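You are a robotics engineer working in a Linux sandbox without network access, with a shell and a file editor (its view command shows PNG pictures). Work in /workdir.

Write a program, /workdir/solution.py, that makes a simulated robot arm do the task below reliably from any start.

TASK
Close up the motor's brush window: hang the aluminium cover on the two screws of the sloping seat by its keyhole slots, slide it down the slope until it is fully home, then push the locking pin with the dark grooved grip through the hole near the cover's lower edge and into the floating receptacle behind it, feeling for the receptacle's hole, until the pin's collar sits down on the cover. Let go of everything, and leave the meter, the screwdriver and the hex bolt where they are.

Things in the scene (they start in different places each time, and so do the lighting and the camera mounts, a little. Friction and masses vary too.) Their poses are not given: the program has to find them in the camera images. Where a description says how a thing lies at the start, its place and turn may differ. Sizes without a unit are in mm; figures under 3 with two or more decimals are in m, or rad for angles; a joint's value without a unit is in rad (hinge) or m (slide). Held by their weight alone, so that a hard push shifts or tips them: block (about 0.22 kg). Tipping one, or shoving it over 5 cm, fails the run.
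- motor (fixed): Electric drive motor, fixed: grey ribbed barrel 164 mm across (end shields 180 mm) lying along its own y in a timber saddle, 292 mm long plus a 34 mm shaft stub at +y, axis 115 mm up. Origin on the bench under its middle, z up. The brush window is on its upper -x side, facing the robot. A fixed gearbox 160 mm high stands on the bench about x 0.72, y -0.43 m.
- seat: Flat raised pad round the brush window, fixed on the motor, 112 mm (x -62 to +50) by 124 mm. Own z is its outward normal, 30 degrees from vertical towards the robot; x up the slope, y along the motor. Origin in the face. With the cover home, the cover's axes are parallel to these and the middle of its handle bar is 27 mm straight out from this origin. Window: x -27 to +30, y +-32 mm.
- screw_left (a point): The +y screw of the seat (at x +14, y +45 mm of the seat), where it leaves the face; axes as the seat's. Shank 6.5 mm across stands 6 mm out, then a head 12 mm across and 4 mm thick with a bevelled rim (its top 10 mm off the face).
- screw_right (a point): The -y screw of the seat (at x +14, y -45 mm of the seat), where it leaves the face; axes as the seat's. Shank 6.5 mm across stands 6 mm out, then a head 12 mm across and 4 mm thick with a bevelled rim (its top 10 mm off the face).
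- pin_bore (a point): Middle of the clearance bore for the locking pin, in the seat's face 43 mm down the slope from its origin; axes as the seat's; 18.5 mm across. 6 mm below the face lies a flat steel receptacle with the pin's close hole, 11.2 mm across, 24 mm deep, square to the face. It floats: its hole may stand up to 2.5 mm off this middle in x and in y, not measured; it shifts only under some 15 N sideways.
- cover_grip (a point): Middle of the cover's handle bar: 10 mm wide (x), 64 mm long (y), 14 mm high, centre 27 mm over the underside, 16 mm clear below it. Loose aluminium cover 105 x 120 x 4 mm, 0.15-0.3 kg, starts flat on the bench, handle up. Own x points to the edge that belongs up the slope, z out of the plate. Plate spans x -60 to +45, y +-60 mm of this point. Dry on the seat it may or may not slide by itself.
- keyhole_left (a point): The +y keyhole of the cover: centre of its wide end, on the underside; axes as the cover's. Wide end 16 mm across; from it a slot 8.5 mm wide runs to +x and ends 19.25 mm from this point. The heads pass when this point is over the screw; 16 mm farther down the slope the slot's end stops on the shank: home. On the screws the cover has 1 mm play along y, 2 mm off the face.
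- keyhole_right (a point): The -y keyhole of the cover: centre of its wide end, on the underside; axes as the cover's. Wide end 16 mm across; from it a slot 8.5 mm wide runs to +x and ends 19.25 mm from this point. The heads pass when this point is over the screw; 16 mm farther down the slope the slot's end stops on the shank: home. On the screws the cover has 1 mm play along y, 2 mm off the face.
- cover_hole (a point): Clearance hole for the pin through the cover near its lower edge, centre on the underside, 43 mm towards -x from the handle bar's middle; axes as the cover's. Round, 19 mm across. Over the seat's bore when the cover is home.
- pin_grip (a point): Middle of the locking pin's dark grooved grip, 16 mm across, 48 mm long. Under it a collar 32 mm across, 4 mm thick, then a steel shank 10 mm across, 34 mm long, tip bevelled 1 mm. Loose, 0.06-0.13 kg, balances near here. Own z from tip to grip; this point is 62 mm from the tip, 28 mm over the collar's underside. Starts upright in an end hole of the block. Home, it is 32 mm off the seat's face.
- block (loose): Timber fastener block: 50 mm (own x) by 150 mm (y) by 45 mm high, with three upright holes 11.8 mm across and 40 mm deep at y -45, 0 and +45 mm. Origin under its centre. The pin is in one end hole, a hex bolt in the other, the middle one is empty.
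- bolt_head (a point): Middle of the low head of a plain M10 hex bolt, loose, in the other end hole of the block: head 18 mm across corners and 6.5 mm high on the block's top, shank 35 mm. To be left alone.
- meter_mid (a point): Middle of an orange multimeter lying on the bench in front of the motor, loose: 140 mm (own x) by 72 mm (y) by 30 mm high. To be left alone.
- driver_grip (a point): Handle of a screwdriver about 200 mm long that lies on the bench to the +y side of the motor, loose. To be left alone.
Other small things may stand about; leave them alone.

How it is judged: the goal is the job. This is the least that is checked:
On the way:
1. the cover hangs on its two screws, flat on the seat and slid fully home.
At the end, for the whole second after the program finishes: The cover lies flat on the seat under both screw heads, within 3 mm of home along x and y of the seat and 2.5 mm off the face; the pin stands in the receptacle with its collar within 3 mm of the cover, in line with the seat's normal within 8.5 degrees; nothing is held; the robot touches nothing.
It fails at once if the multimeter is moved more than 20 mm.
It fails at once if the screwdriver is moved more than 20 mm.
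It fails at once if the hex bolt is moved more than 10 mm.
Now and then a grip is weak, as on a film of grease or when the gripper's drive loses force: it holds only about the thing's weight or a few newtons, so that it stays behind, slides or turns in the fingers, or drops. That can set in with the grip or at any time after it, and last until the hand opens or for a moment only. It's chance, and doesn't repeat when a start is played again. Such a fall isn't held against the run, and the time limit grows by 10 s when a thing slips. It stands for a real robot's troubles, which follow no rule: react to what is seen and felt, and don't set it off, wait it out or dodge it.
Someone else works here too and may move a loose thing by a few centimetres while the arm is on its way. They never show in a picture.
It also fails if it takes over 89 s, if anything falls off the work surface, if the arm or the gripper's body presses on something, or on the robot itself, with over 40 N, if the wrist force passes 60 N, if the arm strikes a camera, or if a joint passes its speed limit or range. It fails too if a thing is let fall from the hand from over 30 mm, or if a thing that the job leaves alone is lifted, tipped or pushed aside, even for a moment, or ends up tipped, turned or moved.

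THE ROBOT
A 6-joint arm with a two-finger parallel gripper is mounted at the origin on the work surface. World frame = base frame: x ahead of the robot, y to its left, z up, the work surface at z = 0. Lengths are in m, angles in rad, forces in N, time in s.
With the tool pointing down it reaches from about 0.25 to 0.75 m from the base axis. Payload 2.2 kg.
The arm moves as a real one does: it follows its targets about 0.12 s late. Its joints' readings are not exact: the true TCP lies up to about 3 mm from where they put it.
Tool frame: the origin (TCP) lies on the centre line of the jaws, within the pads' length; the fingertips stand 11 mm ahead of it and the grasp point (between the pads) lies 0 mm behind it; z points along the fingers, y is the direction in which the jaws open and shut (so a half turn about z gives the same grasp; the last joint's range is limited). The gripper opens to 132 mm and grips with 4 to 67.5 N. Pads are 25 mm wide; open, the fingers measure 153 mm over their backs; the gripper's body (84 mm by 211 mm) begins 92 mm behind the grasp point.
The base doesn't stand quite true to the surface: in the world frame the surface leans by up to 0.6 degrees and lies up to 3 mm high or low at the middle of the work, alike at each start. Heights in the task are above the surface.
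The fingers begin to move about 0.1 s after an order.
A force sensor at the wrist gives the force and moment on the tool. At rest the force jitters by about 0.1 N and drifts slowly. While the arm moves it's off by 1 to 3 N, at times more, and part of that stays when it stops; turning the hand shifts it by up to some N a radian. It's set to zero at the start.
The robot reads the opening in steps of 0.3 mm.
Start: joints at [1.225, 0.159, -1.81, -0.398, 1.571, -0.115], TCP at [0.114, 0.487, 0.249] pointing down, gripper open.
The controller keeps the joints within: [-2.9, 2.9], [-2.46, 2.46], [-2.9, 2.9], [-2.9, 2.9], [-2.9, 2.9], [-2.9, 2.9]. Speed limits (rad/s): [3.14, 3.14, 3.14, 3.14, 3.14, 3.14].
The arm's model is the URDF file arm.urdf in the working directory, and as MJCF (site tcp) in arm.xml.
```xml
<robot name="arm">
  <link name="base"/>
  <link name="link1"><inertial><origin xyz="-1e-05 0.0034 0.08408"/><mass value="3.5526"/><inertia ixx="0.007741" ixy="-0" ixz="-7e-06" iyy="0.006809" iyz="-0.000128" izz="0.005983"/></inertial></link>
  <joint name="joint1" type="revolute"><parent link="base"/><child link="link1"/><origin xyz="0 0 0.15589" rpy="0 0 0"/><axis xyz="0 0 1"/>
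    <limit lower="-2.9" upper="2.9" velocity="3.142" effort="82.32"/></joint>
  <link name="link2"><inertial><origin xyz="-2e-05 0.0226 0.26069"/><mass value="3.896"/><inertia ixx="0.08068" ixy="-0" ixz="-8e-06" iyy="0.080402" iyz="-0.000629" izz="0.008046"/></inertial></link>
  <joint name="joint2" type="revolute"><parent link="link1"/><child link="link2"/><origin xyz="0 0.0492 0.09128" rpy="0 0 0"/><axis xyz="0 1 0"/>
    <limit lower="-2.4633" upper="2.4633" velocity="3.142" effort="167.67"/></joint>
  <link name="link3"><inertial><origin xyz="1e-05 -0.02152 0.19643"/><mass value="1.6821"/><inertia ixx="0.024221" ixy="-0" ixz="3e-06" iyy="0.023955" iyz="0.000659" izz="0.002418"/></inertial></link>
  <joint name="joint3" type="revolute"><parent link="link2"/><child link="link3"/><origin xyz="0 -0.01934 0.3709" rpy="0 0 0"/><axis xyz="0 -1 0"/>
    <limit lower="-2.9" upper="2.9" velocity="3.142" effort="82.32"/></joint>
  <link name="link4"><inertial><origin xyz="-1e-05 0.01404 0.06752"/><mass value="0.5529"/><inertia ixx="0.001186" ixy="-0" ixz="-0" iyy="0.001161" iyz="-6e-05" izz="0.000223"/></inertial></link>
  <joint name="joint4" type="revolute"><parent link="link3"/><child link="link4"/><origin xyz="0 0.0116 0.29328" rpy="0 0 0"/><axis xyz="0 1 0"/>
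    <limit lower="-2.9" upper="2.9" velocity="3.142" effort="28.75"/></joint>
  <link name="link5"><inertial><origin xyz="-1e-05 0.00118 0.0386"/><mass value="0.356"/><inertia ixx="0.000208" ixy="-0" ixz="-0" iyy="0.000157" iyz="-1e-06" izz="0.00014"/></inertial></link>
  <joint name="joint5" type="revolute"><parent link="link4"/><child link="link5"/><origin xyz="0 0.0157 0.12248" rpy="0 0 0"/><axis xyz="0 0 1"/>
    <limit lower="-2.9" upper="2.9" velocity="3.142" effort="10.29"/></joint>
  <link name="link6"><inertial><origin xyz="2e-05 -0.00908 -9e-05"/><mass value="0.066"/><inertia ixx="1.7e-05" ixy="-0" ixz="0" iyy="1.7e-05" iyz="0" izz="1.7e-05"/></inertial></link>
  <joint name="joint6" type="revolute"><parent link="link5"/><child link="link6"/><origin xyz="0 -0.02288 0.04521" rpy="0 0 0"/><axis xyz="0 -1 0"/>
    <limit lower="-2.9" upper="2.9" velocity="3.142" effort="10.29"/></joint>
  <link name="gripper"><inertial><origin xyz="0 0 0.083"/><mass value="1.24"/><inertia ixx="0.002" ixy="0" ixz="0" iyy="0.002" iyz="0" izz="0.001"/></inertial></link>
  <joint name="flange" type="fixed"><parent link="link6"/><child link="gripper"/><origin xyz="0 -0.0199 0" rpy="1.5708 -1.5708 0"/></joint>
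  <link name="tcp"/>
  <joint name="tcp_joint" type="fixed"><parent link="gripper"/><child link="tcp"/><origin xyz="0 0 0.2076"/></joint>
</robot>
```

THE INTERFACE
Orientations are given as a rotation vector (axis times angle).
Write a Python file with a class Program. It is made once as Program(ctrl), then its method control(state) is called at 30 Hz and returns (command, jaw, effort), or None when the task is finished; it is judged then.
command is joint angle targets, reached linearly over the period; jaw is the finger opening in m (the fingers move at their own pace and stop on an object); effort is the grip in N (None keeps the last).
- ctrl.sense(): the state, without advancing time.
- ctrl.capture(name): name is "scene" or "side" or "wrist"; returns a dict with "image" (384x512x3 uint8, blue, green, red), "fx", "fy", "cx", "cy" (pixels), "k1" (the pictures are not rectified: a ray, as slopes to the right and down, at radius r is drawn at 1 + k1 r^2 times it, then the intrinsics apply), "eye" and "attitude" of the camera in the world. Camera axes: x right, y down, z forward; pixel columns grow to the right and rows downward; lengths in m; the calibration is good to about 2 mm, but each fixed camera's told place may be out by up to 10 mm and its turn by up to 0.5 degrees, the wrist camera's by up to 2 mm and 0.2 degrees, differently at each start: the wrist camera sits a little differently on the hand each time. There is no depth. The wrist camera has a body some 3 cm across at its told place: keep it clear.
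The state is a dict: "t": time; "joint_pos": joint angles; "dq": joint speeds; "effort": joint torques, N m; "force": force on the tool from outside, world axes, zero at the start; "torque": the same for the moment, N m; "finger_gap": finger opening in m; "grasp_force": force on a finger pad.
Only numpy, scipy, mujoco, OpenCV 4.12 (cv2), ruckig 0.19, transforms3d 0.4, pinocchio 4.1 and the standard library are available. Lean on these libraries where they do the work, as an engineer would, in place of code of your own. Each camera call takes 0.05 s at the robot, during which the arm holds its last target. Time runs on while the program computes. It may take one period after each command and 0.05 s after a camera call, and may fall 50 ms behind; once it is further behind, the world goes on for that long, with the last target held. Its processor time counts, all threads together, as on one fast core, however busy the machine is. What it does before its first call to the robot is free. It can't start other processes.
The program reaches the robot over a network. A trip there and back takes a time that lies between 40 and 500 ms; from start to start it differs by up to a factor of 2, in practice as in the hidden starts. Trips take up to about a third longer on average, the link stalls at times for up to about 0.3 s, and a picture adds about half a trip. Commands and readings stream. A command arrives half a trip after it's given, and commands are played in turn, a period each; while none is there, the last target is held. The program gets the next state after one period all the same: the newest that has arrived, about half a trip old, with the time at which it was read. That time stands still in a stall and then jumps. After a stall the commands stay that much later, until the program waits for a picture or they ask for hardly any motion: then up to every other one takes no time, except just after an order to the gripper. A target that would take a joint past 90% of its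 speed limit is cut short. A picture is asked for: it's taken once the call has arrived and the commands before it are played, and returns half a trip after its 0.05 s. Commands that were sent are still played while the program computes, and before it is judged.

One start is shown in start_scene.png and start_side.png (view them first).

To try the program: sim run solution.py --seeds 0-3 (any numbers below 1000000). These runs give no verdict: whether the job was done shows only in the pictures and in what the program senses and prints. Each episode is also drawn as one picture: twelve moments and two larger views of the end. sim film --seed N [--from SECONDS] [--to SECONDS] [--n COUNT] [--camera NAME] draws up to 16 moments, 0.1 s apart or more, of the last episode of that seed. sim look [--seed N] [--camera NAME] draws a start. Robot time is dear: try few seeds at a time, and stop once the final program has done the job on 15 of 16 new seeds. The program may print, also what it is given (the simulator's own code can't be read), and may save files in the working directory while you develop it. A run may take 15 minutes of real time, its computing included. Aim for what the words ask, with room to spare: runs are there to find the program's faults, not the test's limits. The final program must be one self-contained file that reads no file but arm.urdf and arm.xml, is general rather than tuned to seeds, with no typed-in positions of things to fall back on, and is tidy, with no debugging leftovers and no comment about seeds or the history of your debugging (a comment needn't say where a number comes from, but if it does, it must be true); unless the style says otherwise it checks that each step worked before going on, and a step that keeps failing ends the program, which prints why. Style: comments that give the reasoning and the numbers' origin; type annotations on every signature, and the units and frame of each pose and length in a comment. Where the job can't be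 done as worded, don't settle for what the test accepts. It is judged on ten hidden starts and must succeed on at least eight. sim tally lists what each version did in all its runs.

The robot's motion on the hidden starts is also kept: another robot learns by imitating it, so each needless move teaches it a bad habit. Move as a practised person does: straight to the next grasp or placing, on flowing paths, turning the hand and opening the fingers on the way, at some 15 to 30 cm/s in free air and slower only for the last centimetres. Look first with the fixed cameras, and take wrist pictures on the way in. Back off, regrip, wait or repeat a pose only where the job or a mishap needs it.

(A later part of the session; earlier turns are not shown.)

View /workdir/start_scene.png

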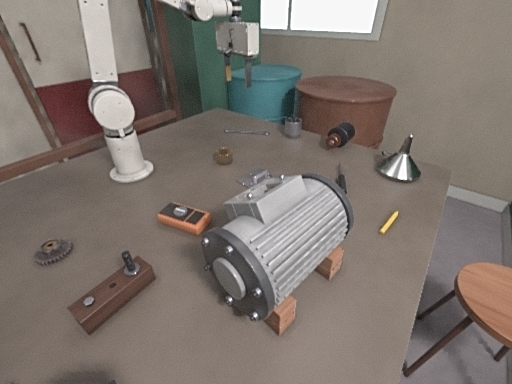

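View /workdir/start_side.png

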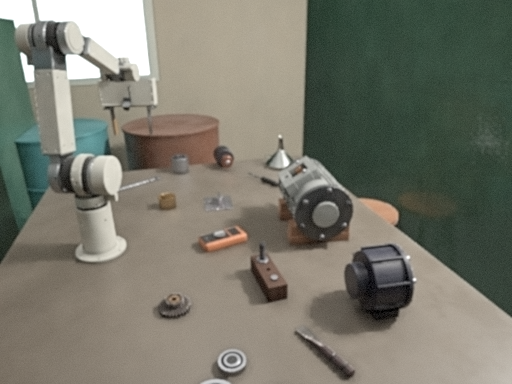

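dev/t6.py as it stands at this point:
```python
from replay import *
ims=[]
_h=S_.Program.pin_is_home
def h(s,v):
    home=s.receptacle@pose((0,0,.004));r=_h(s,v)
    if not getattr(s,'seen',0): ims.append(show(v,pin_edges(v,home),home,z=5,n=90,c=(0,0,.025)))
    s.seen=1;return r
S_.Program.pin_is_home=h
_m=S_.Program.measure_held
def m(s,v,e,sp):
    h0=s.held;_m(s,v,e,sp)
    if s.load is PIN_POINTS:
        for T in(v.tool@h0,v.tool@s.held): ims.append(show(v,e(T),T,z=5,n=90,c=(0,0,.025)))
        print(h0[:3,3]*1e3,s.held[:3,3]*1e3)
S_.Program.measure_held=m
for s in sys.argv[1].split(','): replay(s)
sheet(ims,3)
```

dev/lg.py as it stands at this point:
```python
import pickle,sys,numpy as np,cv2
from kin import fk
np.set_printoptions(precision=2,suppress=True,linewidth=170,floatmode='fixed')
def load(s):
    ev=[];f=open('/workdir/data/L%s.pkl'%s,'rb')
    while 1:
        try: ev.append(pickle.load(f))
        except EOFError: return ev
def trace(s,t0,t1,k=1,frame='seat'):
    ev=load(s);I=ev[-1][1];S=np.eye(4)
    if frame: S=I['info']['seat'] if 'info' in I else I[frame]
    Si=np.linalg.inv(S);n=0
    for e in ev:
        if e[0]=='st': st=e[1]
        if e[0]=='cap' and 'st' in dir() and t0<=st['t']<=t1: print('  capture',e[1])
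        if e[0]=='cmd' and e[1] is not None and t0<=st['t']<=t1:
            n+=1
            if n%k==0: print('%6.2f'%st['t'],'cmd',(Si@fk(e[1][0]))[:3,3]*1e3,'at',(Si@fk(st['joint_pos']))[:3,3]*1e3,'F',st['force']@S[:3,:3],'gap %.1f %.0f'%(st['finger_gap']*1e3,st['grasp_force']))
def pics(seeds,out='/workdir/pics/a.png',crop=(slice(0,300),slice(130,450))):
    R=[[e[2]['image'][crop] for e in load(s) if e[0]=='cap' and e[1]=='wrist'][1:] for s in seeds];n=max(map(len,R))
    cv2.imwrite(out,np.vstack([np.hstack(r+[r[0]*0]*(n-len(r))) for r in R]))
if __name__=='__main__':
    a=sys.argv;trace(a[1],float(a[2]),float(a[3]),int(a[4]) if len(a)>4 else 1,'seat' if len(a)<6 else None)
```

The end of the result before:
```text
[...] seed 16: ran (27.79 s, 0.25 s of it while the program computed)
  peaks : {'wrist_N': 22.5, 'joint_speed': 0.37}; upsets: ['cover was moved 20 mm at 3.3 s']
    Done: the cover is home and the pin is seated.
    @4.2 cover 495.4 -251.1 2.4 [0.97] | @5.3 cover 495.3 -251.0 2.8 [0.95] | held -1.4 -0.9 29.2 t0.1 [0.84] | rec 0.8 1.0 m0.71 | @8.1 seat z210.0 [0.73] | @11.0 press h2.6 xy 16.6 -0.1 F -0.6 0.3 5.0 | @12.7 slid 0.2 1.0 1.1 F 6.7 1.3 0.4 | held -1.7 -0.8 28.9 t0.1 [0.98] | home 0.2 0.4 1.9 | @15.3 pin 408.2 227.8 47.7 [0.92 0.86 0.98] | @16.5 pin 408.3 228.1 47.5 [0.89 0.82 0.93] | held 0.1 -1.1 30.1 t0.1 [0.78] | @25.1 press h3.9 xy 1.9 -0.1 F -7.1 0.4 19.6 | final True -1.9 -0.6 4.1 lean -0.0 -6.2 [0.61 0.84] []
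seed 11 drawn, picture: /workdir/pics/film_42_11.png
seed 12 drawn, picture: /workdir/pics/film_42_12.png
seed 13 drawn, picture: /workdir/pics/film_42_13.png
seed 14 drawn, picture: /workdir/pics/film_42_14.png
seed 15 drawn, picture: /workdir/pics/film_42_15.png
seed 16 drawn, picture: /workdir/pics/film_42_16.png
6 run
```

```bash
cd /workdir/dev; OPENBLAS_NUM_THREADS=1 python3 t6.py 14,15,12 | grep -v '^[0-9]'; python3 lg.py 12 23.8 27.2 4;  python3 lg.py 15 16.8 19.2 3 w
```

View /workdir/pics/a.png

```text
[ 0.10 -0.65 28.39] [ 0.63 -0.11 27.92]
Done: the cover is home and the pin is seated.
[ 1.18 -2.89 28.85] [ 1.50 -2.44 28.08]
Done: the cover is home and the pin is seated.
[ 0.29 -0.86 28.93] [ 0.10 -1.18 29.98]
Done: the cover is home and the pin is seated.
 23.92 cmd [-41.60   2.09  33.25] at [-41.57   2.10  34.66] F [-0.19  0.25 -0.52] gap 15.2 26
 24.05 cmd [-41.60   2.09  32.45] at [-41.57   2.09  33.85] F [-0.24  0.17 -0.90] gap 15.2 26
 24.18 cmd [-41.60   2.09  31.65] at [-41.57   2.09  33.04] F [-0.37 -0.01 -0.67] gap 15.2 26
 24.32 cmd [-41.60   2.09  30.86] at [-41.33   2.11  32.45] F [-1.41 -0.28  2.88] gap 15.2 26
 24.45 cmd [-41.60   2.09  30.12] at [-41.20   2.17  31.79] F [-0.58 -0.08  2.33] gap 15.2 26
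 24.58 cmd [-41.60   2.09  29.44] at [-41.20   2.23  31.01] F [-0.10  0.03  2.69] gap 15.2 26
 24.72 cmd [-41.60   2.09  28.73] at [-41.21   2.34  30.23] F [ 0.36 -0.28  3.20] gap 15.2 26
 24.85 cmd [-41.60   2.09  28.04] at [-41.31   2.42  29.47] F [-0.14  0.32  3.06] gap 15.2 26
 24.98 cmd [-41.60   2.09  27.32] at [-41.41   2.37  28.70] F [-0.16  0.79  2.47] gap 15.2 26
 25.12 cmd [-41.60   2.09  26.59] at [-41.50   1.98  27.87] F [0.01 0.43 2.72] gap 15.2 26
 25.25 cmd [-41.60   2.09  25.86] at [-41.50   1.88  27.13] F [-0.20  0.12  2.73] gap 15.2 26
 25.38 cmd [-41.60   2.09  25.13] at [-41.49   1.88  26.40] F [-0.02 -0.11  2.50] gap 15.2 26
 25.52 cmd [-41.60   2.09  24.39] at [-41.56   1.92  25.63] F [ 0.20 -0.30  2.43] gap 15.2 26
 25.65 cmd [-41.60   2.09  23.71] at [-41.54   1.98  24.96] F [0.31 0.35 3.06] gap 15.2 26
 25.78 cmd [-41.60   2.09  23.00] at [-41.53   2.09  24.23] F [0.09 0.02 2.96] gap 15.2 26
 25.92 cmd [-41.60   2.09  22.30] at [-41.53   2.18  23.56] F [0.22 0.46 3.04] gap 15.2 26
 26.05 cmd [-41.60   2.09  21.60] at [-41.53   2.23  22.87] F [0.29 0.35 2.98] gap 15.2 26
 26.18 cmd [-41.60   2.09  20.93] at [-41.48   2.28  22.27] F [-1.58 -0.49  8.35] gap 15.2 28
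 26.32 cmd [-41.60   2.09  20.82] at [-41.10   2.37  22.22] F [-3.42 -0.48 13.77] gap 15.2 28
 26.45 cmd [-41.00   2.35  21.92] at [-40.80   2.42  22.20] F [-4.16 -0.67 16.42] gap 15.2 28
 26.58 cmd [-41.00   2.35  21.92] at [-40.74   2.43  22.20] F [-3.58 -0.54 15.33] gap 15.2 28
 26.72 cmd [-41.00   2.35  21.94] at [-40.95   2.39  21.92] F [0.05 0.44 0.59] gap 21.4 0
 26.85 cmd [-41.01   2.35  24.70] at [-41.09   2.41  21.71] F [-0.23  0.02  0.42] gap 33.3 0
 26.98 cmd [-41.04   2.32  37.17] at [-41.10   2.41  21.70] F [-0.46  0.15  0.10] gap 34.1 0
 27.12 cmd [-41.10   2.27  57.02] at [-41.25   2.19  24.42] F [-0.43  0.68 -1.25] gap 34.1 0
 16.88 cmd [ 396.90 -260.85   75.42] at [ 396.90 -260.95   75.53] F [-0.88 -1.43  0.32] gap 37.9 0
 16.98 cmd [ 396.90 -260.85   75.42] at [ 396.92 -260.94   75.54] F [-1.15 -1.64  1.00] gap 15.2 28
 17.07 cmd [ 396.90 -260.86   75.96] at [ 396.93 -260.94   75.55] F [-0.96 -1.36  0.55] gap 15.2 28
 17.18 cmd [ 396.89 -260.86   76.81] at [ 396.92 -260.93   75.54] F [-0.91 -1.32  0.34] gap 15.5 16
 17.27 cmd [ 396.89 -260.86   77.73] at [ 396.92 -260.93   75.54] F [-0.90 -1.44  0.13] gap 15.7 5
 17.38 cmd [ 396.89 -260.86   78.70] at [ 396.92 -260.93   75.54] F [-1.01 -1.52  0.34] gap 15.7 5
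 17.48 cmd [ 396.89 -260.86   79.96] at [ 396.69 -260.73   75.34] F [-0.59 -2.01  0.65] gap 15.7 5
 17.57 cmd [ 396.89 -260.86   81.78] at [ 395.76 -259.95   75.14] F [-0.29 -1.75 -0.75] gap 15.7 5
 17.68 cmd [ 396.89 -260.87   84.39] at [ 395.38 -259.62   76.58] F [-0.69 -0.82 -0.14] gap 15.7 5
 17.77 cmd [ 396.89 -260.87   88.17] at [ 394.99 -259.29   78.40] F [-0.26 -1.07 -0.68] gap 15.7 5
 17.88 cmd [ 396.88 -260.88   93.10] at [ 395.47 -259.71   81.32] F [-1.39 -0.73 -0.32] gap 15.7 5
 17.98 cmd [ 396.88 -260.88   99.02] at [ 396.07 -260.22   85.15] F [-1.12 -1.00  0.61] gap 15.7 5
 18.07 cmd [ 396.87 -260.89  106.13] at [ 396.38 -260.48   89.83] F [-1.35 -1.16 -0.38] gap 15.7 5
 18.18 cmd [ 396.86 -260.90  114.49] at [ 396.57 -260.64   95.45] F [-0.83 -1.49 -0.99] gap 15.7 5
 18.27 cmd [ 396.86 -260.92  124.55] at [ 396.67 -260.72  102.03] F [-0.72 -1.29 -1.02] gap 15.5 5
 18.38 cmd [ 396.79 -260.89  138.45] at [ 396.82 -260.86  109.90] F [-0.47 -1.55  0.50] gap 8.3 0
 18.48 cmd [ 396.48 -260.65  148.11] at [ 396.82 -260.85  118.92] F [-0.90 -0.82 -0.32] gap 1.0 0
 18.57 cmd [ 396.29 -260.49  152.00] at [ 396.59 -260.66  130.45] F [-1.78 -1.36 -0.18] gap 0.5 0
 18.68 cmd [ 396.29 -260.49  152.00] at [ 397.03 -261.02  143.19] F [ 0.15 -1.14  2.26] gap 0.5 0
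 18.77 cmd [ 396.29 -260.49  152.00] at [ 397.10 -261.08  151.04] F [-0.82 -1.24  1.24] gap 0.5 0
 18.88 cmd [ 396.29 -260.49  152.00] at [ 396.65 -260.71  152.59] F [-1.09 -0.85  0.33] gap 2.6 0
 18.98 cmd [ 396.37 -260.52  152.63] at [ 396.29 -260.40  152.26] F [-0.87 -1.40  0.31] gap 24.0 0
 19.07 cmd [ 396.92 -260.73  156.91] at [ 396.27 -260.38  152.24] F [-0.79 -1.24  0.37] gap 32.8 0
 19.18 cmd [ 397.96 -261.14  164.84] at [ 396.10 -260.24  152.10] F [-0.67 -1.41  0.05] gap 41.5 0
```

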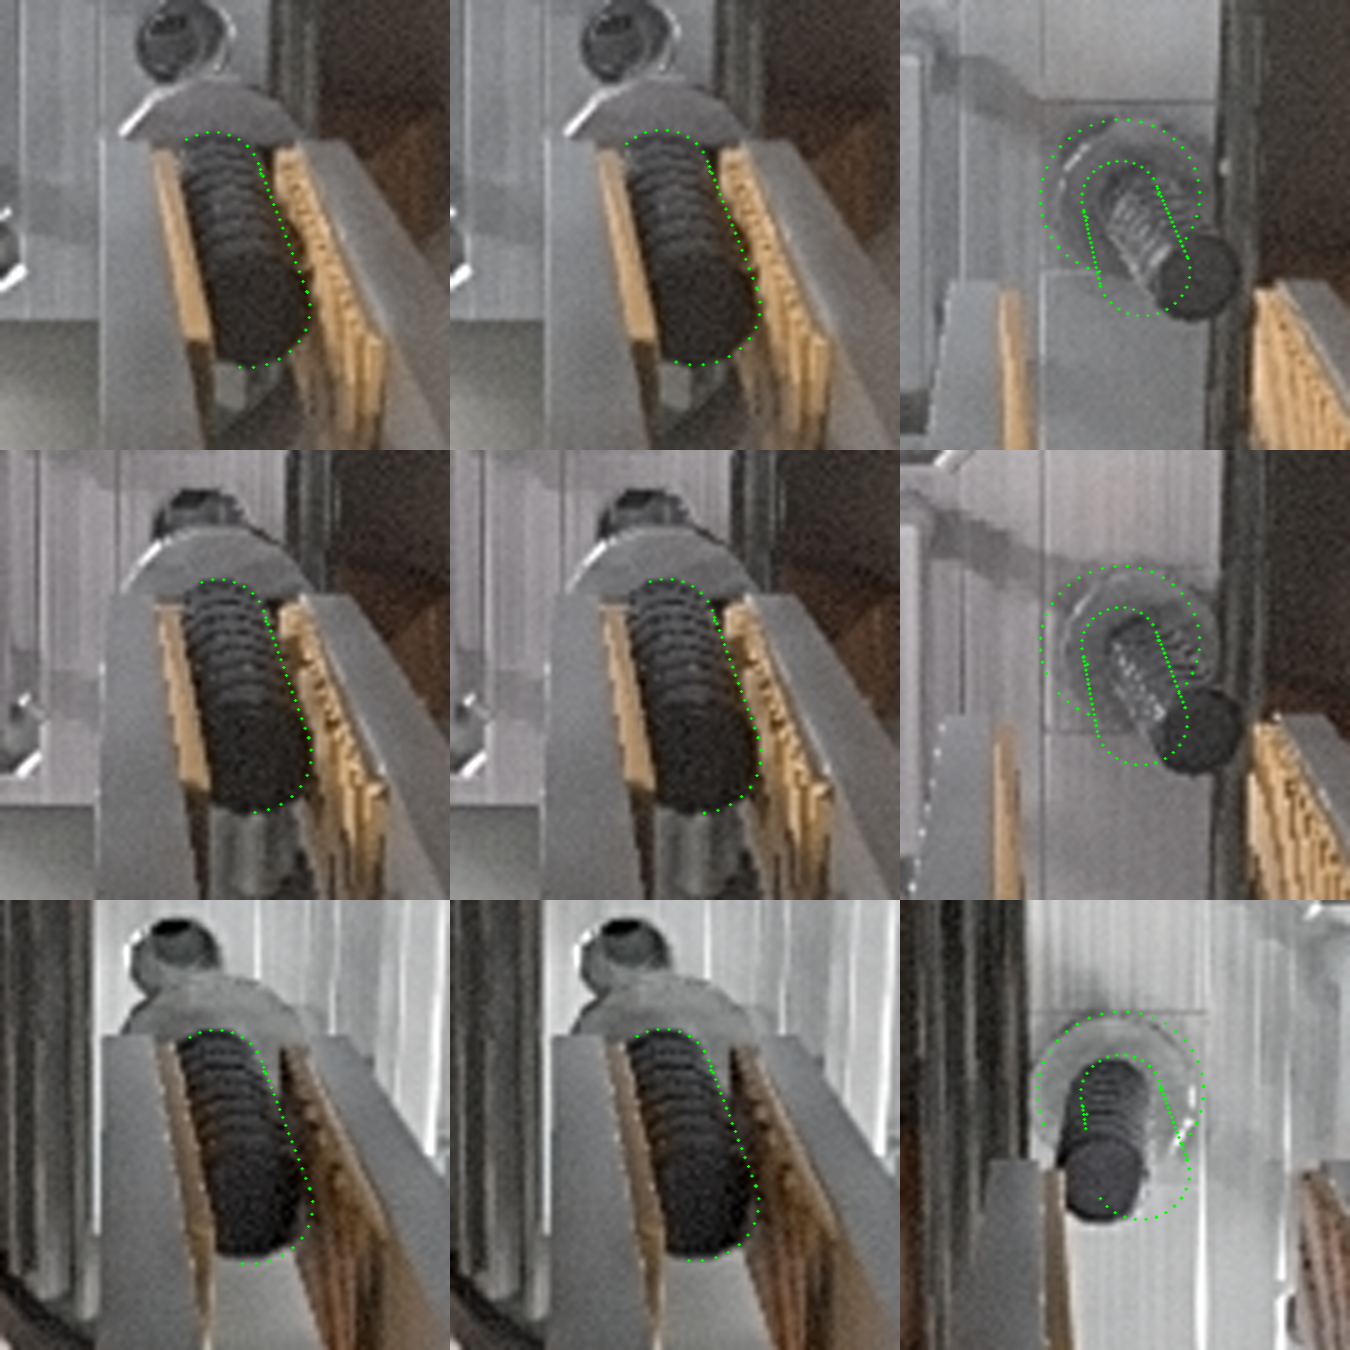

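```bash
cd /workdir; wc -l solution.py; sim tally | tail -12; sed -n '/^# -* job/,$p' solution.py
```

```bash
cd /workdir/dev; cat > ext.py <<'E'
from lg import *
for s in sys.argv[1].split(','):
    L=[]
    for e in load(s):
        if e[0]=='st': st=e[1]
        if e[0]=='cmd' and e[1] is not None: L.append((st['t'],st['finger_gap'],st['grasp_force'],*fk(st['joint_pos'])[:3,3],e[1][1]))
    L=np.array(L);held=(L[:,6]==0)&(L[:,1]<.0165)&(L[:,1]>.009)
    i=np.argmax(held&(L[:,1]>.014)&(L[:,0]>12)&(L[:,2]>10));j=i+np.argmax(L[i:,5]>L[i,5]+.033)
    d=np.linalg.norm(L[i:j,3:5]-L[i,3:5],axis=1)*1e3
    k=held&np.roll(held,4);w=L[k&(L[:,2]<22)]
    print(s,'stray %.1f mm at +%.1f mm'%(d.max(),(L[i+d.argmax(),5]-L[i,5])*1e3),'low grip:',w[[0,-1],0] if len(w) else '',w[:,2].min() if len(w) else '')
E
python3 ext.py 3,6,9,10,11,12,13,14,15,16
```

```text
1218 solution.py
version 1, dev/grab.py: 6 runs, on seeds 0-5; peak wrist force 0 N, highest fall 0 mm, largest shift of a thing to be left alone 0 mm
version 2, dev/grab.py: 18 runs, on seeds 6-23; peak wrist force 0 N, highest fall 0 mm, largest shift of a thing to be left alone 0 mm
version 3, dev/survey.py: 3 runs, on seeds 0-1,8; peak wrist force 3 N, highest fall 0 mm, largest shift of a thing to be left alone 0 mm
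version 4, dev_run.py: 2 runs, on seeds 2,5; peak wrist force 33 N, highest fall 0 mm, largest shift of a thing to be left alone 7 mm
version 5, dev_run.py: 3 runs, on seeds 3,6,9; peak wrist force 26 N, highest fall 0 mm, largest shift of a thing to be left alone 2 mm
version 6, dev_run.py: 4 runs, on seeds 3,6,9-10; peak wrist force 25 N, highest fall 0 mm, largest shift of a thing to be left alone 3 mm
version 7, dev_run.py: 6 runs, on seeds 11-16; peak wrist force 28 N, highest fall 0 mm, largest shift of a thing to be left alone 3 mm
The program as it stands hasn't run.
# ------------------------------------------------------------------------------------------ job

TRIES = 5  # at each half of the job
OPENING = 0.080  # m; fingers this wide still straddle a part that someone has just moved by 3 cm
COVER_HOLD = 24 * MM  # TCP over the cover's underside: pads on all the bar, tips 9 mm off the plate
PIN_HOLD = 29 * MM  # TCP over the collar's underside: at the pin's balance point
KEYHOLE_RUN = 16 * MM  # from where the heads pass to home
# How far a part that rests on the bench may be from where the search puts it: m along, rad about
# x, y, z. Height and lean are the bench's, with the joints' errors.
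RESTING = (0.004, 0.004, 0.003, 0.007, 0.007, 0.05)
LEANING = (0.005, 0.005, 0.006, 0.08, 0.08, 0.08)  # the same for one that may be propped up
SURE = 0.5  # share of a model's edges that must be found; true fits mostly give 0.7 to 1
# Where to feel for the receptacle's hole (m from where it was seen). The pin's bevel finds the hole
# from 1.6 mm away, so a triangular lattice of 2.3 mm leaves no gaps.
PROBES = [radius * MM * np.array([np.cos(angle), np.sin(angle)])
          for radius, degrees in ((0, (0,)), (2.3, (90, 270, 210, 150, 30, 330)), (4, (0, 60, 120, 180, 240, 300)))
          for angle in np.radians(degrees)]


def hand_over(height: float, side: int) -> Array:
    """Tool pose in a part's frame: `height` (m) up, jaws along x, the camera on the `side` (+-1) of y."""
    return np.array([[0, side, 0, 0], [side, 0, 0, 0], [0, 0, -1, height], [0, 0, 0, 1.0]])


def outside(points: Array, low: Vector, high: Vector) -> Array:
    """How far points (m) are outside a box with corners `low` and `high` (mm), at the least."""
    return np.maximum(np.multiply(low, MM) - points, points - np.multiply(high, MM)).max(-1)


class Program:
    """The job, as one generator that `control` advances by a period at a time."""

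    def __init__(self, ctrl: Any) -> None:
        cv2.setNumThreads(1)  # every thread's time is charged
        self.ctrl, self.robot = ctrl, Robot(ctrl)
        # Best knowledge so far; `survey` fills the poses in.
        self.seat, self.cover, self.block, self.pin = (np.eye(4) for _ in range(4))
        self.receptacle = np.eye(4)  # on the hole's axis, in the seat's face, with the seat's axes
        self.pin_in_block = True
        self.pin_grasp = np.eye(4)  # tool pose in the pin's frame
        self.held = np.eye(4)  # pose of the part in the hand, tool frame
        self.load = np.zeros((0, 3))  # points (m, the part's frame) that bound it
        self.side = 1  # which side of the cover's and the seat's y the wrist camera is on
        self.bench = 0.0  # height (m) of the bench, as the wrist camera finds it
        self.centre_line = 0.0  # tool y (m) at which the wrist camera sees the middle of the jaws
        self.job = self.run()

    def control(self, state: dict[str, Any]) -> Command | None:
        self.robot.update(state)
        return next(self.job, None)

    def run(self) -> Steps:
        try:
            self.survey()
            yield from self.persist("cover", self.pick_cover, self.hang_cover, self.seek_cover)
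            yield from self.persist("pin", self.pick_pin, self.insert_pin, self.seek_pin)
            print("Done: the cover is home and the pin is seated.")
        except Mishap as mishap:
            print(f"Stopped: {mishap}.")

    def persist(self, name: str, pick: Callable[[], Steps], place: Callable[[], Steps],
                seek: Callable[[], Steps]) -> Steps:
        """Pick a part and place it; after a mishap go on from wherever the part then is.

        `seek` finds a part that is not in the hand, and returns True if it is in its place after all.
        """
        reason = ""
        for attempt in range(TRIES):
            try:
                if not self.robot.holding:
                    if attempt and (yield from seek()):
                        return
                    yield from pick()
                yield from place()
                return
            except Mishap as mishap:
                reason = str(mishap)
                print(f"{self.robot.state['t']:.1f} s, {name}: {reason}")
        raise Mishap(f"{TRIES} tries with the {name} failed; in the last, {reason}")

    # ---- getting about

    def survey(self) -> None:
        """Rough poses of everything, from the fixed cameras."""
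        scene, side = View(self.ctrl.capture("scene")), View(self.ctrl.capture("side"))
        motor, score = spot_motor(scene)
        if score < 0.4:  # the motor scores over 0.55
            raise Mishap("the motor is not to be seen")
        self.seat = motor @ SEAT_ON_MOTOR
        for view in (scene, side):
            view.hide(apply(motor, MOTOR_HULL))
            view.hide(GEARBOX)
        self.cover, _ = spot_cover(side)  # the motor can hide it from the scene camera
        self.block, _ = max(spot_block(scene), spot_block(side), key=lambda found: found[1])
        # With the camera leading, it sees the seat before the cover in the hand hides it.
        self.side = 1 if apply(inv(motor), self.cover[:3, 3])[1] < 0 else -1
        self.pin, self.pin_grasp = self.standing_pin(self.block), hand_over(PIN_HOLD, self.side)

    def clearances(self, poses: Array) -> Array:
        """For each tool pose, the distances (m) from the hand and its load to each obstacle."""
        robot = self.robot
        points = [HAND_BODY, *finger_hulls(robot.jaw), robot.mount[:3, 3] + box(*[(-20, 20)] * 3)]
        if robot.holding:
            points.append(apply(self.held, self.load))
        world = np.vstack(points) @ poses[:, :3, :3].transpose(0, 2, 1) + poses[:, None, :3, 3]
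        motor = apply(SEAT_ON_MOTOR @ inv(self.seat), world)
        barrel = np.maximum(np.hypot(motor[..., 0], motor[..., 2] - AXIS_HEIGHT) - 92 * MM,
                            np.abs(motor[..., 1]) - 150 * MM)
        return np.stack([
            barrel, outside(motor, (-15, 0, 100), (15, 182, 130)),  # and the shaft
            outside(apply(inv(self.seat), world), (-62, -62, -40), (50, 62, 36)),  # with the cover's handle
            outside(apply(inv(self.block), world), (-25, -75, 0), (25, 75, 100)),  # with the pin
            outside(world, GEARBOX[0] / MM, GEARBOX[-1] / MM),
            world[..., 2] - 50 * MM,  # the meter and the other low things about the bench
        ], -1).min(1)

    def travel(self, goal: Array, lead: float = 0.0) -> Steps:
        """Back out `lead` (m), then go to `goal` on the flattest arch that keeps 3 cm from everything.

        Near its ends, where it has to be close to something, it need only draw away steadily.
        """
        robot = self.robot
        arches = sorted(grid((0.0, 0.06, 0.12, 0.18, 0.26), (0.05, 0.1, 0.16, 0.24)), key=sum)
        length = np.linalg.norm(goal[:3, 3] - robot.target[:3, 3])
        for out, into in np.multiply(arches, min(1.0, length / 0.25)):
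            if out == 0 and lead:
                continue
            poses = robot.path(goal, [apply(robot.target, (0, 0, -lead - out)), apply(goal, (0, 0, -into))], lead)
            clear = self.clearances(poses)
            away = [np.linalg.norm(poses[:, :3, 3] - poses[end, :3, 3], axis=1)[:, None] for end in (0, -1)]
            need = np.minimum(clear[0] + 0.5 * away[0], clear[-1] + 0.5 * away[1]) - 0.03
            least = np.minimum(np.minimum(clear[0], clear[-1]), 0.015) - 5 * MM
            if np.all(clear >= np.clip(need, least, 0.03)):
                yield from robot.follow(poses)
                return
        raise Mishap("there is no clear way for the hand")

    def close_in(self, measure: Callable[[View], Array], straight: float) -> Steps:
        """From a look just above a part, go down round it; the last `straight` (m) is straight.

        `measure` gives the grasp from a picture. A second picture, taken while the arm settles,
        shows whether the part was moved meanwhile.
        """
        robot = self.robot
        grasp = measure(robot.look())
        for _ in range(3):
            if self.clearances(grasp[None])[0, :2].min() < 0:
                raise Mishap("it lies too close to the motor for the hand")
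            above = straight + np.linalg.norm((inv(grasp) @ robot.target)[:3, 3]) / 4
            lead = max(0.0, straight + (inv(grasp) @ robot.target)[2, 3])
            yield from robot.follow(robot.path(grasp, [apply(grasp, (0, 0, -above))], lead, straight), 0.13)
            grasp = measure(robot.look())
            error = inv(robot.target) @ grasp
            if np.all(np.abs(error[:3, 3]) < np.array([5, 3, 6]) * MM) and abs(turn_of(error)[2]) < 0.1:
                return
        raise Mishap("it does not stay where it was seen")

    def take(self, part: Array, grasp: Array, width: float, load: Array) -> Steps:
        """Grip the part at `part` across `width` (m); `grasp` is the tool's pose in the part's frame."""
        yield from self.robot.grip(width)
        # The pads square it up and centre it; along them it stays where it was seen.
        x, _, z = (inv(self.robot.tool) @ part @ grasp)[:3, 3]
        self.held, self.load = pose((x, self.centre_line, z)) @ inv(grasp), load

    def measure_held(self, view: View, edges_at: Callable[[Array], Array], spread: Vector) -> None:
        """Update the held part's pose in the hand from a picture; `spread` is along the tool's axes.

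        A weak grip lets it slide or turn between the pads, so if it does not fit well where it was
        gripped, the whole plane of the pads is searched.
        """
        start, axes = view.tool @ self.held, inv(self.held)
        found, share = refine(view, edges_at(start), start, spread, axes)
        if share < 0.65:
            pads = axes @ pose(rotvec=(np.pi / 2, 0, 0))
            loose = (0.004, 0.004, spread[1], spread[3], spread[5], 0.08)
            for turn in np.radians((0, -12, 12, -24, 24)):
                guess = start @ pads @ pose(rotvec=(0, 0, turn)) @ inv(pads)
                other, other_share = locate(view, edges_at(guess), guess, 0.025, (-4, 4), loose, pads)
                other, other_share = refine(view, edges_at(other), other, loose, pads)
                if other_share > share + 0.15:
                    found, share = other, other_share
                if share >= 0.75:
                    break
        if share < SURE:
            raise Mishap("it is not to be made out in the fingers")
        self.held = inv(view.tool) @ found

    def lookouts(self) -> list[Array]:
        """Tool poses from which to look for something that fell from the hand where it is now."""
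        x, y, _ = self.robot.tool[:3, 3]
        bearing, radius = np.arctan2(y, x), min(np.hypot(x, y), 0.5)
        # High enough to clear the motor; the second shows what the fingers hide from the first.
        return [pose(rotvec=(0, 0, bearing + turn)) @ pose((radius - back, 0, 0), (0, 0, -bearing))
                @ hand_over(0.27, self.side) for turn, back in ((0, 0), (-0.25 * self.side, 0.07))]

    def look_past_motor(self) -> View:
        """A wrist picture with the motor blanked out as well."""
        view = self.robot.look()
        view.hide(apply(self.seat @ inv(SEAT_ON_MOTOR), MOTOR_HULL))
        return view

    def on_bench(self, level: Array) -> Array:
        """A level pose, raised or lowered to the bench."""
        return pose((0, 0, self.bench - level[2, 3])) @ level

    # ---- the cover

    def measure_cover(self, view: View) -> Array:
        """Find the cover near where it is thought to lie; returns the grasp."""
        cover, share = locate(view, COVER_EDGES, self.cover, 0.055, span(18, 6), RESTING)
        if share < 0.8:  # the fixed camera can't tell its quarter turns apart
            cover, share = max((cover, share), locate(view, COVER_EDGES, self.cover, 0.055, span(180, 6), RESTING),
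                               key=lambda found: found[1])
        if share < SURE:
            raise Mishap("the wrist camera does not find it")
        self.cover = cover
        return cover @ hand_over(COVER_HOLD, self.side)

    def pick_cover(self) -> Steps:
        robot = self.robot
        robot.jaw = OPENING
        yield from self.travel(self.cover @ hand_over(0.088, self.side))
        yield from self.close_in(self.measure_cover, 0.018)
        if abs(self.cover[2, 3]) < 8 * MM:  # on the bench, not on something
            self.bench = self.cover[2, 3]
        yield from self.take(self.cover, hand_over(COVER_HOLD, self.side), 10 * MM, COVER_PLATE)

    def look_at_seat(self) -> Steps:
        """Carry the cover to just short of the seat; measure it, the seat and the receptacle there."""
        robot = self.robot
        # The camera is then within 3 degrees of the bore's axis, and looks past the cover's edge.
        eye = pose((-33 * MM, -20 * MM * self.side, 0)) @ hand_over(0.1, self.side)
        yield from self.travel(self.seat @ eye @ pose((*-robot.mount[:2, 3], 0)), lead=0.015)
        view = robot.look()
        self.measure_held(view, lambda _: COVER_EDGES, (0.003, 0.002, 0.002, 0.004, 0.006, 0.01))
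        self.centre_line = apply(self.held, (0, 0, COVER_HOLD))[1]
        view.hide(apply(view.tool @ self.held, COVER_PLATE))
        upright = pose(rotvec=turn_of(inv(SEAT_ON_MOTOR)))  # the motor's axes, in the seat's frame
        guess = self.on_bench(self.seat @ inv(SEAT_ON_MOTOR)) @ SEAT_ON_MOTOR
        seat, share = locate(view, SEAT_EDGES, guess, 0.035, span(6, 3), RESTING, upright)
        if share < SURE:
            raise Mishap("the wrist camera does not find the seat")
        offset, match = find_receptacle(view, seat)
        self.seat = seat
        self.receptacle = seat @ pose(BORE + (*offset, 0) if match > 0.5 else BORE)

    def hang_cover(self) -> Steps:
        robot = self.robot
        yield from self.look_at_seat()
        goal = self.seat @ pose((KEYHOLE_RUN, 0, 22 * MM)) @ inv(self.held)
        yield from robot.follow(robot.path(goal, [apply(goal, (0, 0, -0.04))]), end_speed=0.03)
        # Slow where it could meet the screw heads (10 mm up) and the face. It goes on to 14 mm below
        # that, for a weak grip lets the fingers slide down until their tips push on the plate.
        height = yield from robot.press(self.seat, self.held, np.array([-14, 3, 6, 13, 20]) * MM,
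                                        np.array([9, 9, 13, 13, 22]) * MM, force=6.0, dwell=0.0)
        if height > 5.5 * MM:
            raise Mishap(f"it landed on the screw heads, {height / MM:.0f} mm off the face")
        landed = robot.tool
        yield from robot.relax()
        try:
            yield from self.slide_home()
            yield from robot.relax()
            view = robot.look()
            self.measure_held(view, lambda _: COVER_EDGES, (0.002, 0.001, 0.002, 0.006, 0.01, 0.01))
            self.check_home(view.tool @ self.held)
        except Mishap:
            if robot.holding:  # back from under the heads, or it could not be lifted off
                yield from robot.follow(robot.path(landed), 0.015)
                yield from robot.wait(0.3)
            raise
        yield from robot.release(OPENING)

    def slide_home(self) -> Steps:
        """Slide the cover down the slope, lightly pressed on, until the slots' ends stop it."""
        robot, to_seat = self.robot, inv(self.seat)
        trail = [(to_seat @ robot.tool)[0, 3]]
        for _ in range(round(5 / PERIOD)):
            felt = robot.force @ self.seat[:3, :3]
            if not robot.stalled:
                trail.append((to_seat @ robot.tool)[0, 3])
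            run = trail[0] - trail[-1]
            # The heads leave 2 mm of play in where the slide starts, and the arm gives a little more.
            if run > KEYHOLE_RUN - 4 * MM and felt[0] > 6 and np.ptp(trail[-4:]) < 0.5 * MM:
                return
            if run > KEYHOLE_RUN + 6 * MM:
                raise Mishap("no screws stopped its slide")
            speed = np.interp(run, (5 * MM, 12 * MM), (18 * MM, 8 * MM)) * np.clip((22 - felt[0]) / 14, 0, 1)
            lift = np.clip((felt[2] - 5) * 0.5 * MM, -4 * MM, 5 * MM)
            yield from robot.nudge(self.seat, np.array([-speed, give(felt[1]), lift]))
        raise Mishap(f"it stuck after sliding {(trail[0] - trail[-1]) / MM:.0f} mm")

    def check_home(self, cover: Array) -> None:
        """Make sure that the cover, seen at `cover`, is home."""
        self.cover, error = cover, inv(self.seat) @ cover
        if np.any(np.abs(error[:3, 3]) > np.array([2.8, 2.8, 6]) * MM) or np.linalg.norm(turn_of(error)) > 0.06:
            raise Mishap(f"it is seen {np.round(error[:3, 3] / MM, 1)} mm from home")

    def seek_cover(self) -> Steps:
        """Find the cover again: where it was, on the seat, or on the bench, perhaps leaning on something."""
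        robot = self.robot
        yield from robot.release(OPENING)
        view = robot.look()
        for guess in (self.cover, self.seat @ pose((0, 0, 4 * MM))):
            cover, share = locate(view, COVER_EDGES, guess, 0.055, span(30, 6), LEANING)
            if share > 0.7 and view.shows(apply(cover, COVER_EDGES[:, :3])).mean() > 0.5:
                self.cover = cover
                return False
        for lookout in self.lookouts():
            yield from self.travel(lookout, lead=0.02)
            view = robot.look()
            fits = [locate(view, COVER_EDGES, self.seat @ pose((0, 0, 4 * MM)), 0.055, span(30, 6), LEANING)]
            view.hide(apply(self.seat @ inv(SEAT_ON_MOTOR), MOTOR_HULL))
            level, share = locate(view, COVER_EDGES, self.on_bench(spot_cover(view)[0]), 0.035, span(180, 6), RESTING)
            fits.append((level, share))
            # An edge up on the meter or the block tilts it by 15 to 25 degrees.
            for lean, towards in grid((0.2, 0.4), np.arange(8) * np.pi / 4) if share < 0.8 else ():
                tilt = pose((0, 0, 0.06 * np.sin(lean)), lean * np.array([np.cos(towards), np.sin(towards), 0]))
                fits.append(locate(view, COVER_EDGES, level @ tilt, 0.015, span(12, 6), LEANING))
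            cover, share = max(fits, key=lambda fit: fit[1])
            if share > 0.6:
                self.cover = cover
                return False
        raise Mishap("it is nowhere to be seen lying handle up")

    # ---- the pin

    def standing_pin(self, block: Array) -> Array:
        """Pose of the pin in the block at `block`, turned like the motor so that the hand need not turn."""
        return block @ PIN_ON_BLOCK @ pose(rotvec=(0, 0, turn_of(inv(block) @ self.seat @ inv(SEAT_ON_MOTOR))[2]))

    def measure_pin(self, view: View) -> Array:
        """Find the pin near where it is thought to be; returns the grasp."""
        if self.pin_in_block:
            # The pin tells the block's ends apart, but has 0.9 mm of play in its hole, so the block
            # alone gives the distance, and then the pin alone its place.
            guess = self.on_bench(self.block)
            edges = np.vstack([BLOCK_TOP, moved(PIN_ON_BLOCK, pin_edges(view, guess @ PIN_ON_BLOCK))])
            block, _ = locate(view, edges, guess, 0.055, span(24, 6), RESTING, PIN_ON_BLOCK)
            block, _ = locate(view, BLOCK_TOP, self.on_bench(block), 0.0, (0,), (0.004, 0.004, 0.0015, *RESTING[3:]))
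            pin = self.standing_pin(block)
            pin, share = refine(view, pin_edges(view, pin), pin, (0.002, 0.002, 0.0003, 0.002, 0.002, 0.001))
        else:
            block, level = self.block, pose(rotvec=turn_of(inv(self.pin)))
            pin, _ = locate(view, pin_edges(view, self.pin), self.pin, 0.03, span(24, 6), RESTING, level)
            pin, share = refine(view, pin_edges(view, pin), pin, (0.003, 0.003, 0.0015, 0.03, 0.03, 0.05), level)
        if share < SURE:
            raise Mishap("the wrist camera does not find it")
        self.block, self.pin = block, pin
        return pin @ self.pin_grasp @ pose((0, -self.centre_line, 0))

    def pick_pin(self) -> Steps:
        robot = self.robot
        robot.jaw = OPENING if self.pin_in_block else 0.04
        yield from self.travel(self.pin @ self.pin_grasp @ pose((0, 0, -0.07)), lead=0.025)
        yield from self.close_in(self.measure_pin, 0.036)
        yield from self.take(self.pin, self.pin_grasp, 15.5 * MM, PIN_POINTS)
        # A joint that reverses at speed lags by its friction, which would swing the hand 5 mm aside
        # and drag the block. Setting off slowly avoids that, until the 34 mm shank is out.
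        yield from robot.ease(np.array([0, 3, 12, 36]) * MM, np.array([8, 10, 45, 90]) * MM)

    def insert_pin(self) -> Steps:
        robot = self.robot
        # The tip waits 34 mm over the cover: as far as the pin can have slid without dropping.
        above = self.receptacle @ pose((0, 0, 72 * MM))
        # With the jaws along the slope the hand clears the handle, whichever way round it is.
        self.held = min((self.held, self.held @ pose(rotvec=(0, 0, np.pi))),
                        key=lambda held: robot.strain(above @ inv(held)))
        yield from self.travel(above @ inv(self.held), lead=0.03 if self.pin_in_block else 0.0)
        self.pin_in_block = False
        self.measure_held_pin()
        for offset in PROBES:
            if (yield from self.probe(offset)):
                break
        else:
            raise Mishap("the receptacle's hole was not to be felt")
        yield from robot.relax()
        yield from robot.release(0.034)  # the upper finger stays 10 mm from the cover's handle
        yield from robot.follow(robot.path(robot.target @ pose((0, 0, -0.065))), 0.2)
        if not self.pin_is_home(robot.look()):
            raise Mishap("it is not seen seated after letting go")

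    def measure_held_pin(self) -> None:
        view = self.robot.look(fingers=False)  # it shows between them
        self.measure_held(view, lambda pin: pin_edges(view, pin, True), (0.001, 0.0004, 0.0015, 0.003, 0.006, 0.001))

    def probe(self, offset: Array) -> Steps:
        """Try the pin `offset` (m, seat x and y) from where the hole was seen; True once it is home."""
        robot, spot = self.robot, self.receptacle @ pose((*offset, 0))
        height = (inv(spot) @ robot.target @ self.held)[2, 3]
        goal = spot @ pose((0, 0, min(height - MM, 42 * MM))) @ inv(self.held)
        yield from robot.follow(robot.path(goal), 0.1, end_speed=0.02 if height > 50 * MM else 0.0)
        # Slow where the tip may meet the receptacle (28 mm) and the collar the cover (4 mm). It goes
        # on below that, for a weak grip lets the fingers slide down until their tips push the collar.
        height = yield from robot.press(spot, self.held, np.array([-16, 7, 11, 22, 25, 32, 39]) * MM,
                                        np.array([6, 6, 24, 24, 7, 7, 20]) * MM, force=13.0, dwell=0.2)
        if height < 9 * MM:
            return True
        on_face = abs(height - 28 * MM) < 4 * MM
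        clear = pose(spot[:3, 2] * (6 * MM if on_face else 35 * MM)) @ robot.tool
        yield from robot.relax()
        yield from robot.follow(robot.path(clear), 0.025)
        if not on_face:
            raise Mishap(f"it was stopped {height / MM - 4:.0f} mm short, so it has moved in the fingers")
        return False

    def pin_is_home(self, view: View) -> bool:
        """Whether the picture shows the pin with its collar down on the cover.

        Let go, it sags some 5 degrees downhill in its hole (measured), about a point on its shank.
        """
        home = self.receptacle @ pose((0, 0, 4 * MM))
        sagging = home @ pose((0, 0, -30 * MM), (0, -np.radians(5), 0)) @ pose((0, 0, 30 * MM))
        pin, share = max((locate(view, pin_edges(view, guess), guess, 0.0, (0,), (0.002, 0.002, 0.001, 0.03, 0.03, 0.001))
                          for guess in (home, sagging)), key=lambda fit: fit[1])
        # Standing 24 mm proud, on the receptacle's face, it would seem 8 mm aside from this angle.
        error = inv(home) @ pin
        return share > SURE and abs(error[1, 3]) < 3 * MM and np.linalg.norm(turn_of(error)[:2]) < np.radians(8)

    def seek_pin(self) -> Steps:
        """Find the pin again: in the block, at the seat, or lying on the bench. True if it is home."""
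        robot = self.robot
        yield from robot.release(0.034)
        lookouts = self.lookouts()
        if np.linalg.norm((robot.tool - self.receptacle)[:3, 3]) < 0.13:
            yield from self.travel(self.receptacle @ hand_over(0.11, self.side), lead=0.03)
            view = robot.look()
            if self.pin_is_home(view):
                return True
            if self.seek_pin_in_bore(view):
                return False
        elif self.pin_in_block and np.linalg.norm((robot.tool - self.pin)[:2, 3]) < 0.1:
            robot.jaw = OPENING
            yield from self.travel(self.pin @ hand_over(0.13, self.side))
            try:
                self.measure_pin(robot.look())
                return False
            except Mishap:
                pass
        robot.jaw = 0.13  # out of the camera's way
        for lookout in lookouts:
            yield from self.travel(lookout, lead=0.02)
            view = self.look_past_motor()
            pin = pose((0, 0, self.bench)) @ spot_fallen_pin(view)[0]
            pin, share = refine(view, pin_edges(view, pin), pin, RESTING, pose(rotvec=turn_of(inv(pin))))
            if share > 0.55:
                self.pin, self.pin_in_block, self.pin_grasp = pin, False, self.slanting_grasp(pin)
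                return False
        raise Mishap("it is nowhere to be seen")

    def seek_pin_in_bore(self, view: View) -> bool:
        """Look for the pin stuck part of the way in, or leaning in the bore with its tip on the receptacle."""
        guesses = [self.receptacle @ pose((0, 0, height * MM)) for height in (12, 20, 28)]
        for lean, towards in grid((0.2, 0.4, 0.6), np.radians(span(60, 20))):  # gravity leans it downhill
            tilt = lean * np.array([np.sin(towards), -np.cos(towards), 0])
            guesses.append(self.seat @ pose(BORE - (0, 0, 3 * MM), tilt) @ pose((0, 0, 33 * MM)))
        pin, share = max((locate(view, pin_edges(view, guess), guess, 0.005, (0,), (0.002,) * 3 + (0.1, 0.1, 0.001))
                          for guess in guesses), key=lambda fit: fit[1])
        if share > 0.6:
            self.pin, self.pin_in_block, self.pin_grasp = pin, False, hand_over(PIN_HOLD, self.side)
        return share > 0.6

    def slanting_grasp(self, pin: Array) -> Array:
        """Tool pose (pin frame) for a pin lying at `pin`, as near to along its axis as can be.

        Leaning 45 degrees towards the grip's end, the hand's body is still 5 cm over the bench. The
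        TCP is raised so that the fingertips' corners stay 3 mm off it.
        """
        for lean in np.radians((45, 37, 30)):
            raised = (11 * np.cos(lean) + 12.5 * np.sin(lean) + 3 - 11) * MM  # the grip's axis is 11 mm up
            slant = pose((0, raised, PIN_HOLD + 4 * MM), (lean - turn_of(PIN_LYING)[0], 0, 0))
            grasp = min((slant @ hand_over(0, side) for side in (1, -1)),
                        key=lambda option: self.robot.strain(pin @ option))
            if self.robot.strain(pin @ grasp) < np.inf and self.clearances((pin @ grasp)[None])[0, :2].min() > 0.01:
                return grasp
        raise Mishap("it lies where the hand cannot get at it")
```

```text
3 stray 2.7 mm at +5.4 mm low grip: [18.32 18.52] 5.849295054213144
6 stray 2.6 mm at +3.3 mm low grip:  
9 stray 2.8 mm at +4.0 mm low grip:  
10 stray 2.7 mm at +0.6 mm low grip:  
11 stray 2.3 mm at +3.9 mm low grip:  
12 stray 2.6 mm at +5.1 mm low grip:  
13 stray 2.8 mm at +3.5 mm low grip:  
14 stray 2.8 mm at +3.6 mm low grip:  
15 stray 2.5 mm at +2.9 mm low grip: [17.18 18.34] 4.911369206383824
16 stray 2.7 mm at +1.9 mm low grip:
```

```bash
cd /workdir/dev; cat > ext2.py <<'E'
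from lg import *
for s in sys.argv[1].split(','):
    T=[];Q=[];C=[];G=[]
    for e in load(s):
        if e[0]=='st': st=e[1]
        if e[0]=='cmd' and e[1] is not None: T.append(st['t']);Q.append(st['joint_pos']);C.append(e[1][0]);G.append((st['finger_gap'],st['grasp_force']))
    T,Q,C,G=map(np.array,(T,Q,C,G))
    i=np.argmax((G[:,0]>.014)&(G[:,0]<.0165)&(T>12)&(G[:,1]>10));print('seed',s,'rest err',(C[i]-Q[i])*1e3)
    for k in range(i+6,i+45,int(sys.argv[2])): print('  %.2f cmd(-7)'%(T[k]-T[i]),(C[k-7]-C[i])[:4]*1e3,'q',(Q[k]-Q[i])[:4]*1e3,'err',(C[k-7]-Q[k])[:4]*1e3)
E
python3 ext2.py 10,13,11 3
```

```text
seed 10 rest err [ 0.02  0.48  0.42  0.13  0.15 -0.04]
  0.20 cmd(-7) [0.00 0.00 0.00 0.00] q [-0.00 -0.00  0.02  0.02] err [0.03 0.49 0.40 0.12]
  0.30 cmd(-7) [ 0.00 -0.74  0.23  0.97] q [-0.00 -0.00  0.02  0.01] err [ 0.03 -0.26  0.63  1.10]
  0.40 cmd(-7) [ 0.01 -3.07  0.96  4.03] q [-0.00 -0.00  0.01  0.01] err [ 0.03 -2.58  1.37  4.15]
  0.50 cmd(-7) [ 0.01 -5.55  1.75  7.30] q [-0.00 -0.08  0.14  0.61] err [ 0.04 -4.98  2.02  6.82]
  0.60 cmd(-7) [ 0.01 -8.19  2.60 10.79] q [-0.01 -1.29  0.18  4.17] err [ 0.05 -6.42  2.84  6.76]
  0.70 cmd(-7) [  0.02 -11.28   3.61  14.90] q [-0.00 -4.91 -0.02 12.82] err [ 0.05 -5.89  4.05  2.21]
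  0.80 cmd(-7) [  0.03 -15.70   5.09  20.79] q [  0.00 -10.32   1.35  19.31] err [ 0.05 -4.90  4.16  1.62]
  0.90 cmd(-7) [  0.04 -22.04   7.27  29.31] q [ -0.00 -17.62   5.02  27.01] err [ 0.07 -3.93  2.67  2.43]
  1.00 cmd(-7) [  0.06 -31.10  10.50  41.60] q [ -0.00 -26.85   8.85  38.38] err [ 0.08 -3.77  2.07  3.35]
  1.10 cmd(-7) [  0.08 -43.44  15.14  58.58] q [ -0.00 -38.71  13.42  54.19] err [ 0.11 -4.24  2.14  4.53]
  1.20 cmd(-7) [  0.11 -58.14  21.05  79.19] q [ -0.00 -53.03  19.12  73.82] err [ 0.14 -4.63  2.35  5.50]
  1.30 cmd(-7) [  0.14 -75.42  28.56 103.98] q [ -0.00 -69.75  26.40  97.35] err [ 0.17 -5.19  2.57  6.77]
  1.40 cmd(-7) [  0.18 -95.64  38.15 133.78] q [ -0.00 -89.11  35.49 125.54] err [ 0.20 -6.04  3.07  8.38]
seed 13 rest err [-0.15  0.06 -0.15  0.10 -0.03 -0.02]
  0.20 cmd(-7) [0.00 0.00 0.00 0.00] q [-0.01  0.00  0.01  0.01] err [-0.14  0.06 -0.16  0.09]
  0.30 cmd(-7) [ 0.00 -0.74  0.23  0.97] q [-0.00  0.00  0.01  0.01] err [-0.14 -0.68  0.07  1.05]
  0.40 cmd(-7) [ 0.00 -3.04  0.97  4.01] q [-0.00  0.01  0.01  0.01] err [-0.14 -2.98  0.80  4.10]
  0.50 cmd(-7) [ 0.01 -5.50  1.76  7.25] q [-0.01 -0.09  0.15  0.75] err [-0.12 -5.35  1.45  6.60]
  0.60 cmd(-7) [ 0.01 -8.11  2.61 10.73] q [-0.01 -2.34 -0.03  6.64] err [-0.12 -5.71  2.48  4.18]
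  0.70 cmd(-7) [  0.02 -11.18   3.63  14.80] q [-0.01 -6.60 -0.02 12.75] err [-0.12 -4.51  3.49  2.15]
  0.80 cmd(-7) [  0.02 -15.56   5.11  20.66] q [ -0.01 -12.31  -0.02  18.75] err [-0.11 -3.18  4.97  2.02]
  0.90 cmd(-7) [  0.03 -21.83   7.29  29.12] q [ -0.01 -19.21   2.38  27.46] err [-0.10 -2.57  4.75  1.76]
  1.00 cmd(-7) [  0.04 -30.81  10.53  41.34] q [ -0.01 -28.22   7.31  39.05] err [-0.09 -2.53  3.07  2.39]
  1.10 cmd(-7) [  0.06 -43.03  15.19  58.22] q [ -0.01 -40.06  12.72  55.02] err [-0.07 -2.91  2.32  3.29]
  1.20 cmd(-7) [  0.08 -57.60  21.11  78.71] q [ -0.01 -54.37  18.92  74.82] err [-0.05 -3.16  2.03  3.98]
  1.30 cmd(-7) [  0.11 -74.72  28.63 103.34] q [ -0.01 -71.08  26.39  98.80] err [-0.03 -3.58  2.09  4.64]
  1.40 cmd(-7) [  0.14 -94.74  38.23 132.97] q [ -0.01 -90.41  35.66 127.25] err [ 0.00 -4.26  2.42  5.81]
seed 11 rest err [ 0.80 -0.26 -0.02  0.20 -0.02  0.06]
  0.20 cmd(-7) [0.00 0.00 0.00 0.00] q [-0.00 -0.00 -0.01  0.00] err [ 0.80 -0.26 -0.01  0.20]
  0.30 cmd(-7) [-0.00 -0.50  0.19  0.69] q [ 0.00  0.00 -0.01  0.00] err [ 0.80 -0.76  0.18  0.89]
  0.40 cmd(-7) [-0.00 -2.05  0.80  2.85] q [ 0.00 -0.00 -0.01  0.00] err [ 0.80 -2.31  0.79  3.05]
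  0.50 cmd(-7) [-0.00 -3.71  1.46  5.17] q [ 0.00 -0.00 -0.01  0.00] err [ 0.80 -3.98  1.45  5.36]
  0.60 cmd(-7) [-0.00 -5.48  2.17  7.65] q [-0.00 -0.60  0.04  2.40] err [ 0.80 -5.15  2.10  5.45]
  0.70 cmd(-7) [-0.00 -7.55  3.01 10.56] q [-0.00 -3.10 -0.05  8.58] err [ 0.80 -4.72  3.04  2.18]
  0.80 cmd(-7) [ -0.00 -10.51   4.24  14.75] q [-0.00 -7.33 -0.03 13.09] err [ 0.80 -3.45  4.25  1.86]
  0.90 cmd(-7) [ -0.00 -14.75   6.05  20.80] q [ -0.00 -12.53   1.16  19.48] err [ 0.80 -2.49  4.87  1.52]
  1.00 cmd(-7) [ -0.01 -20.81   8.76  29.57] q [  0.01 -18.96   5.43  28.02] err [ 0.79 -2.12  3.31  1.75]
  1.10 cmd(-7) [ -0.01 -29.07  12.65  41.73] q [  0.00 -27.19  10.34  39.48] err [ 0.79 -2.15  2.30  2.44]
  1.20 cmd(-7) [ -0.01 -38.92  17.63  56.54] q [  0.00 -36.96  15.71  53.83] err [ 0.78 -2.22  1.90  2.91]
  1.30 cmd(-7) [ -0.01 -50.50  23.97  74.47] q [  0.00 -48.29  22.11  71.23] err [ 0.78 -2.47  1.84  3.44]
  1.40 cmd(-7) [ -0.02 -64.05  32.12  96.17] q [  0.01 -61.41  30.06  92.09] err [ 0.78 -2.90  2.04  4.28]
```

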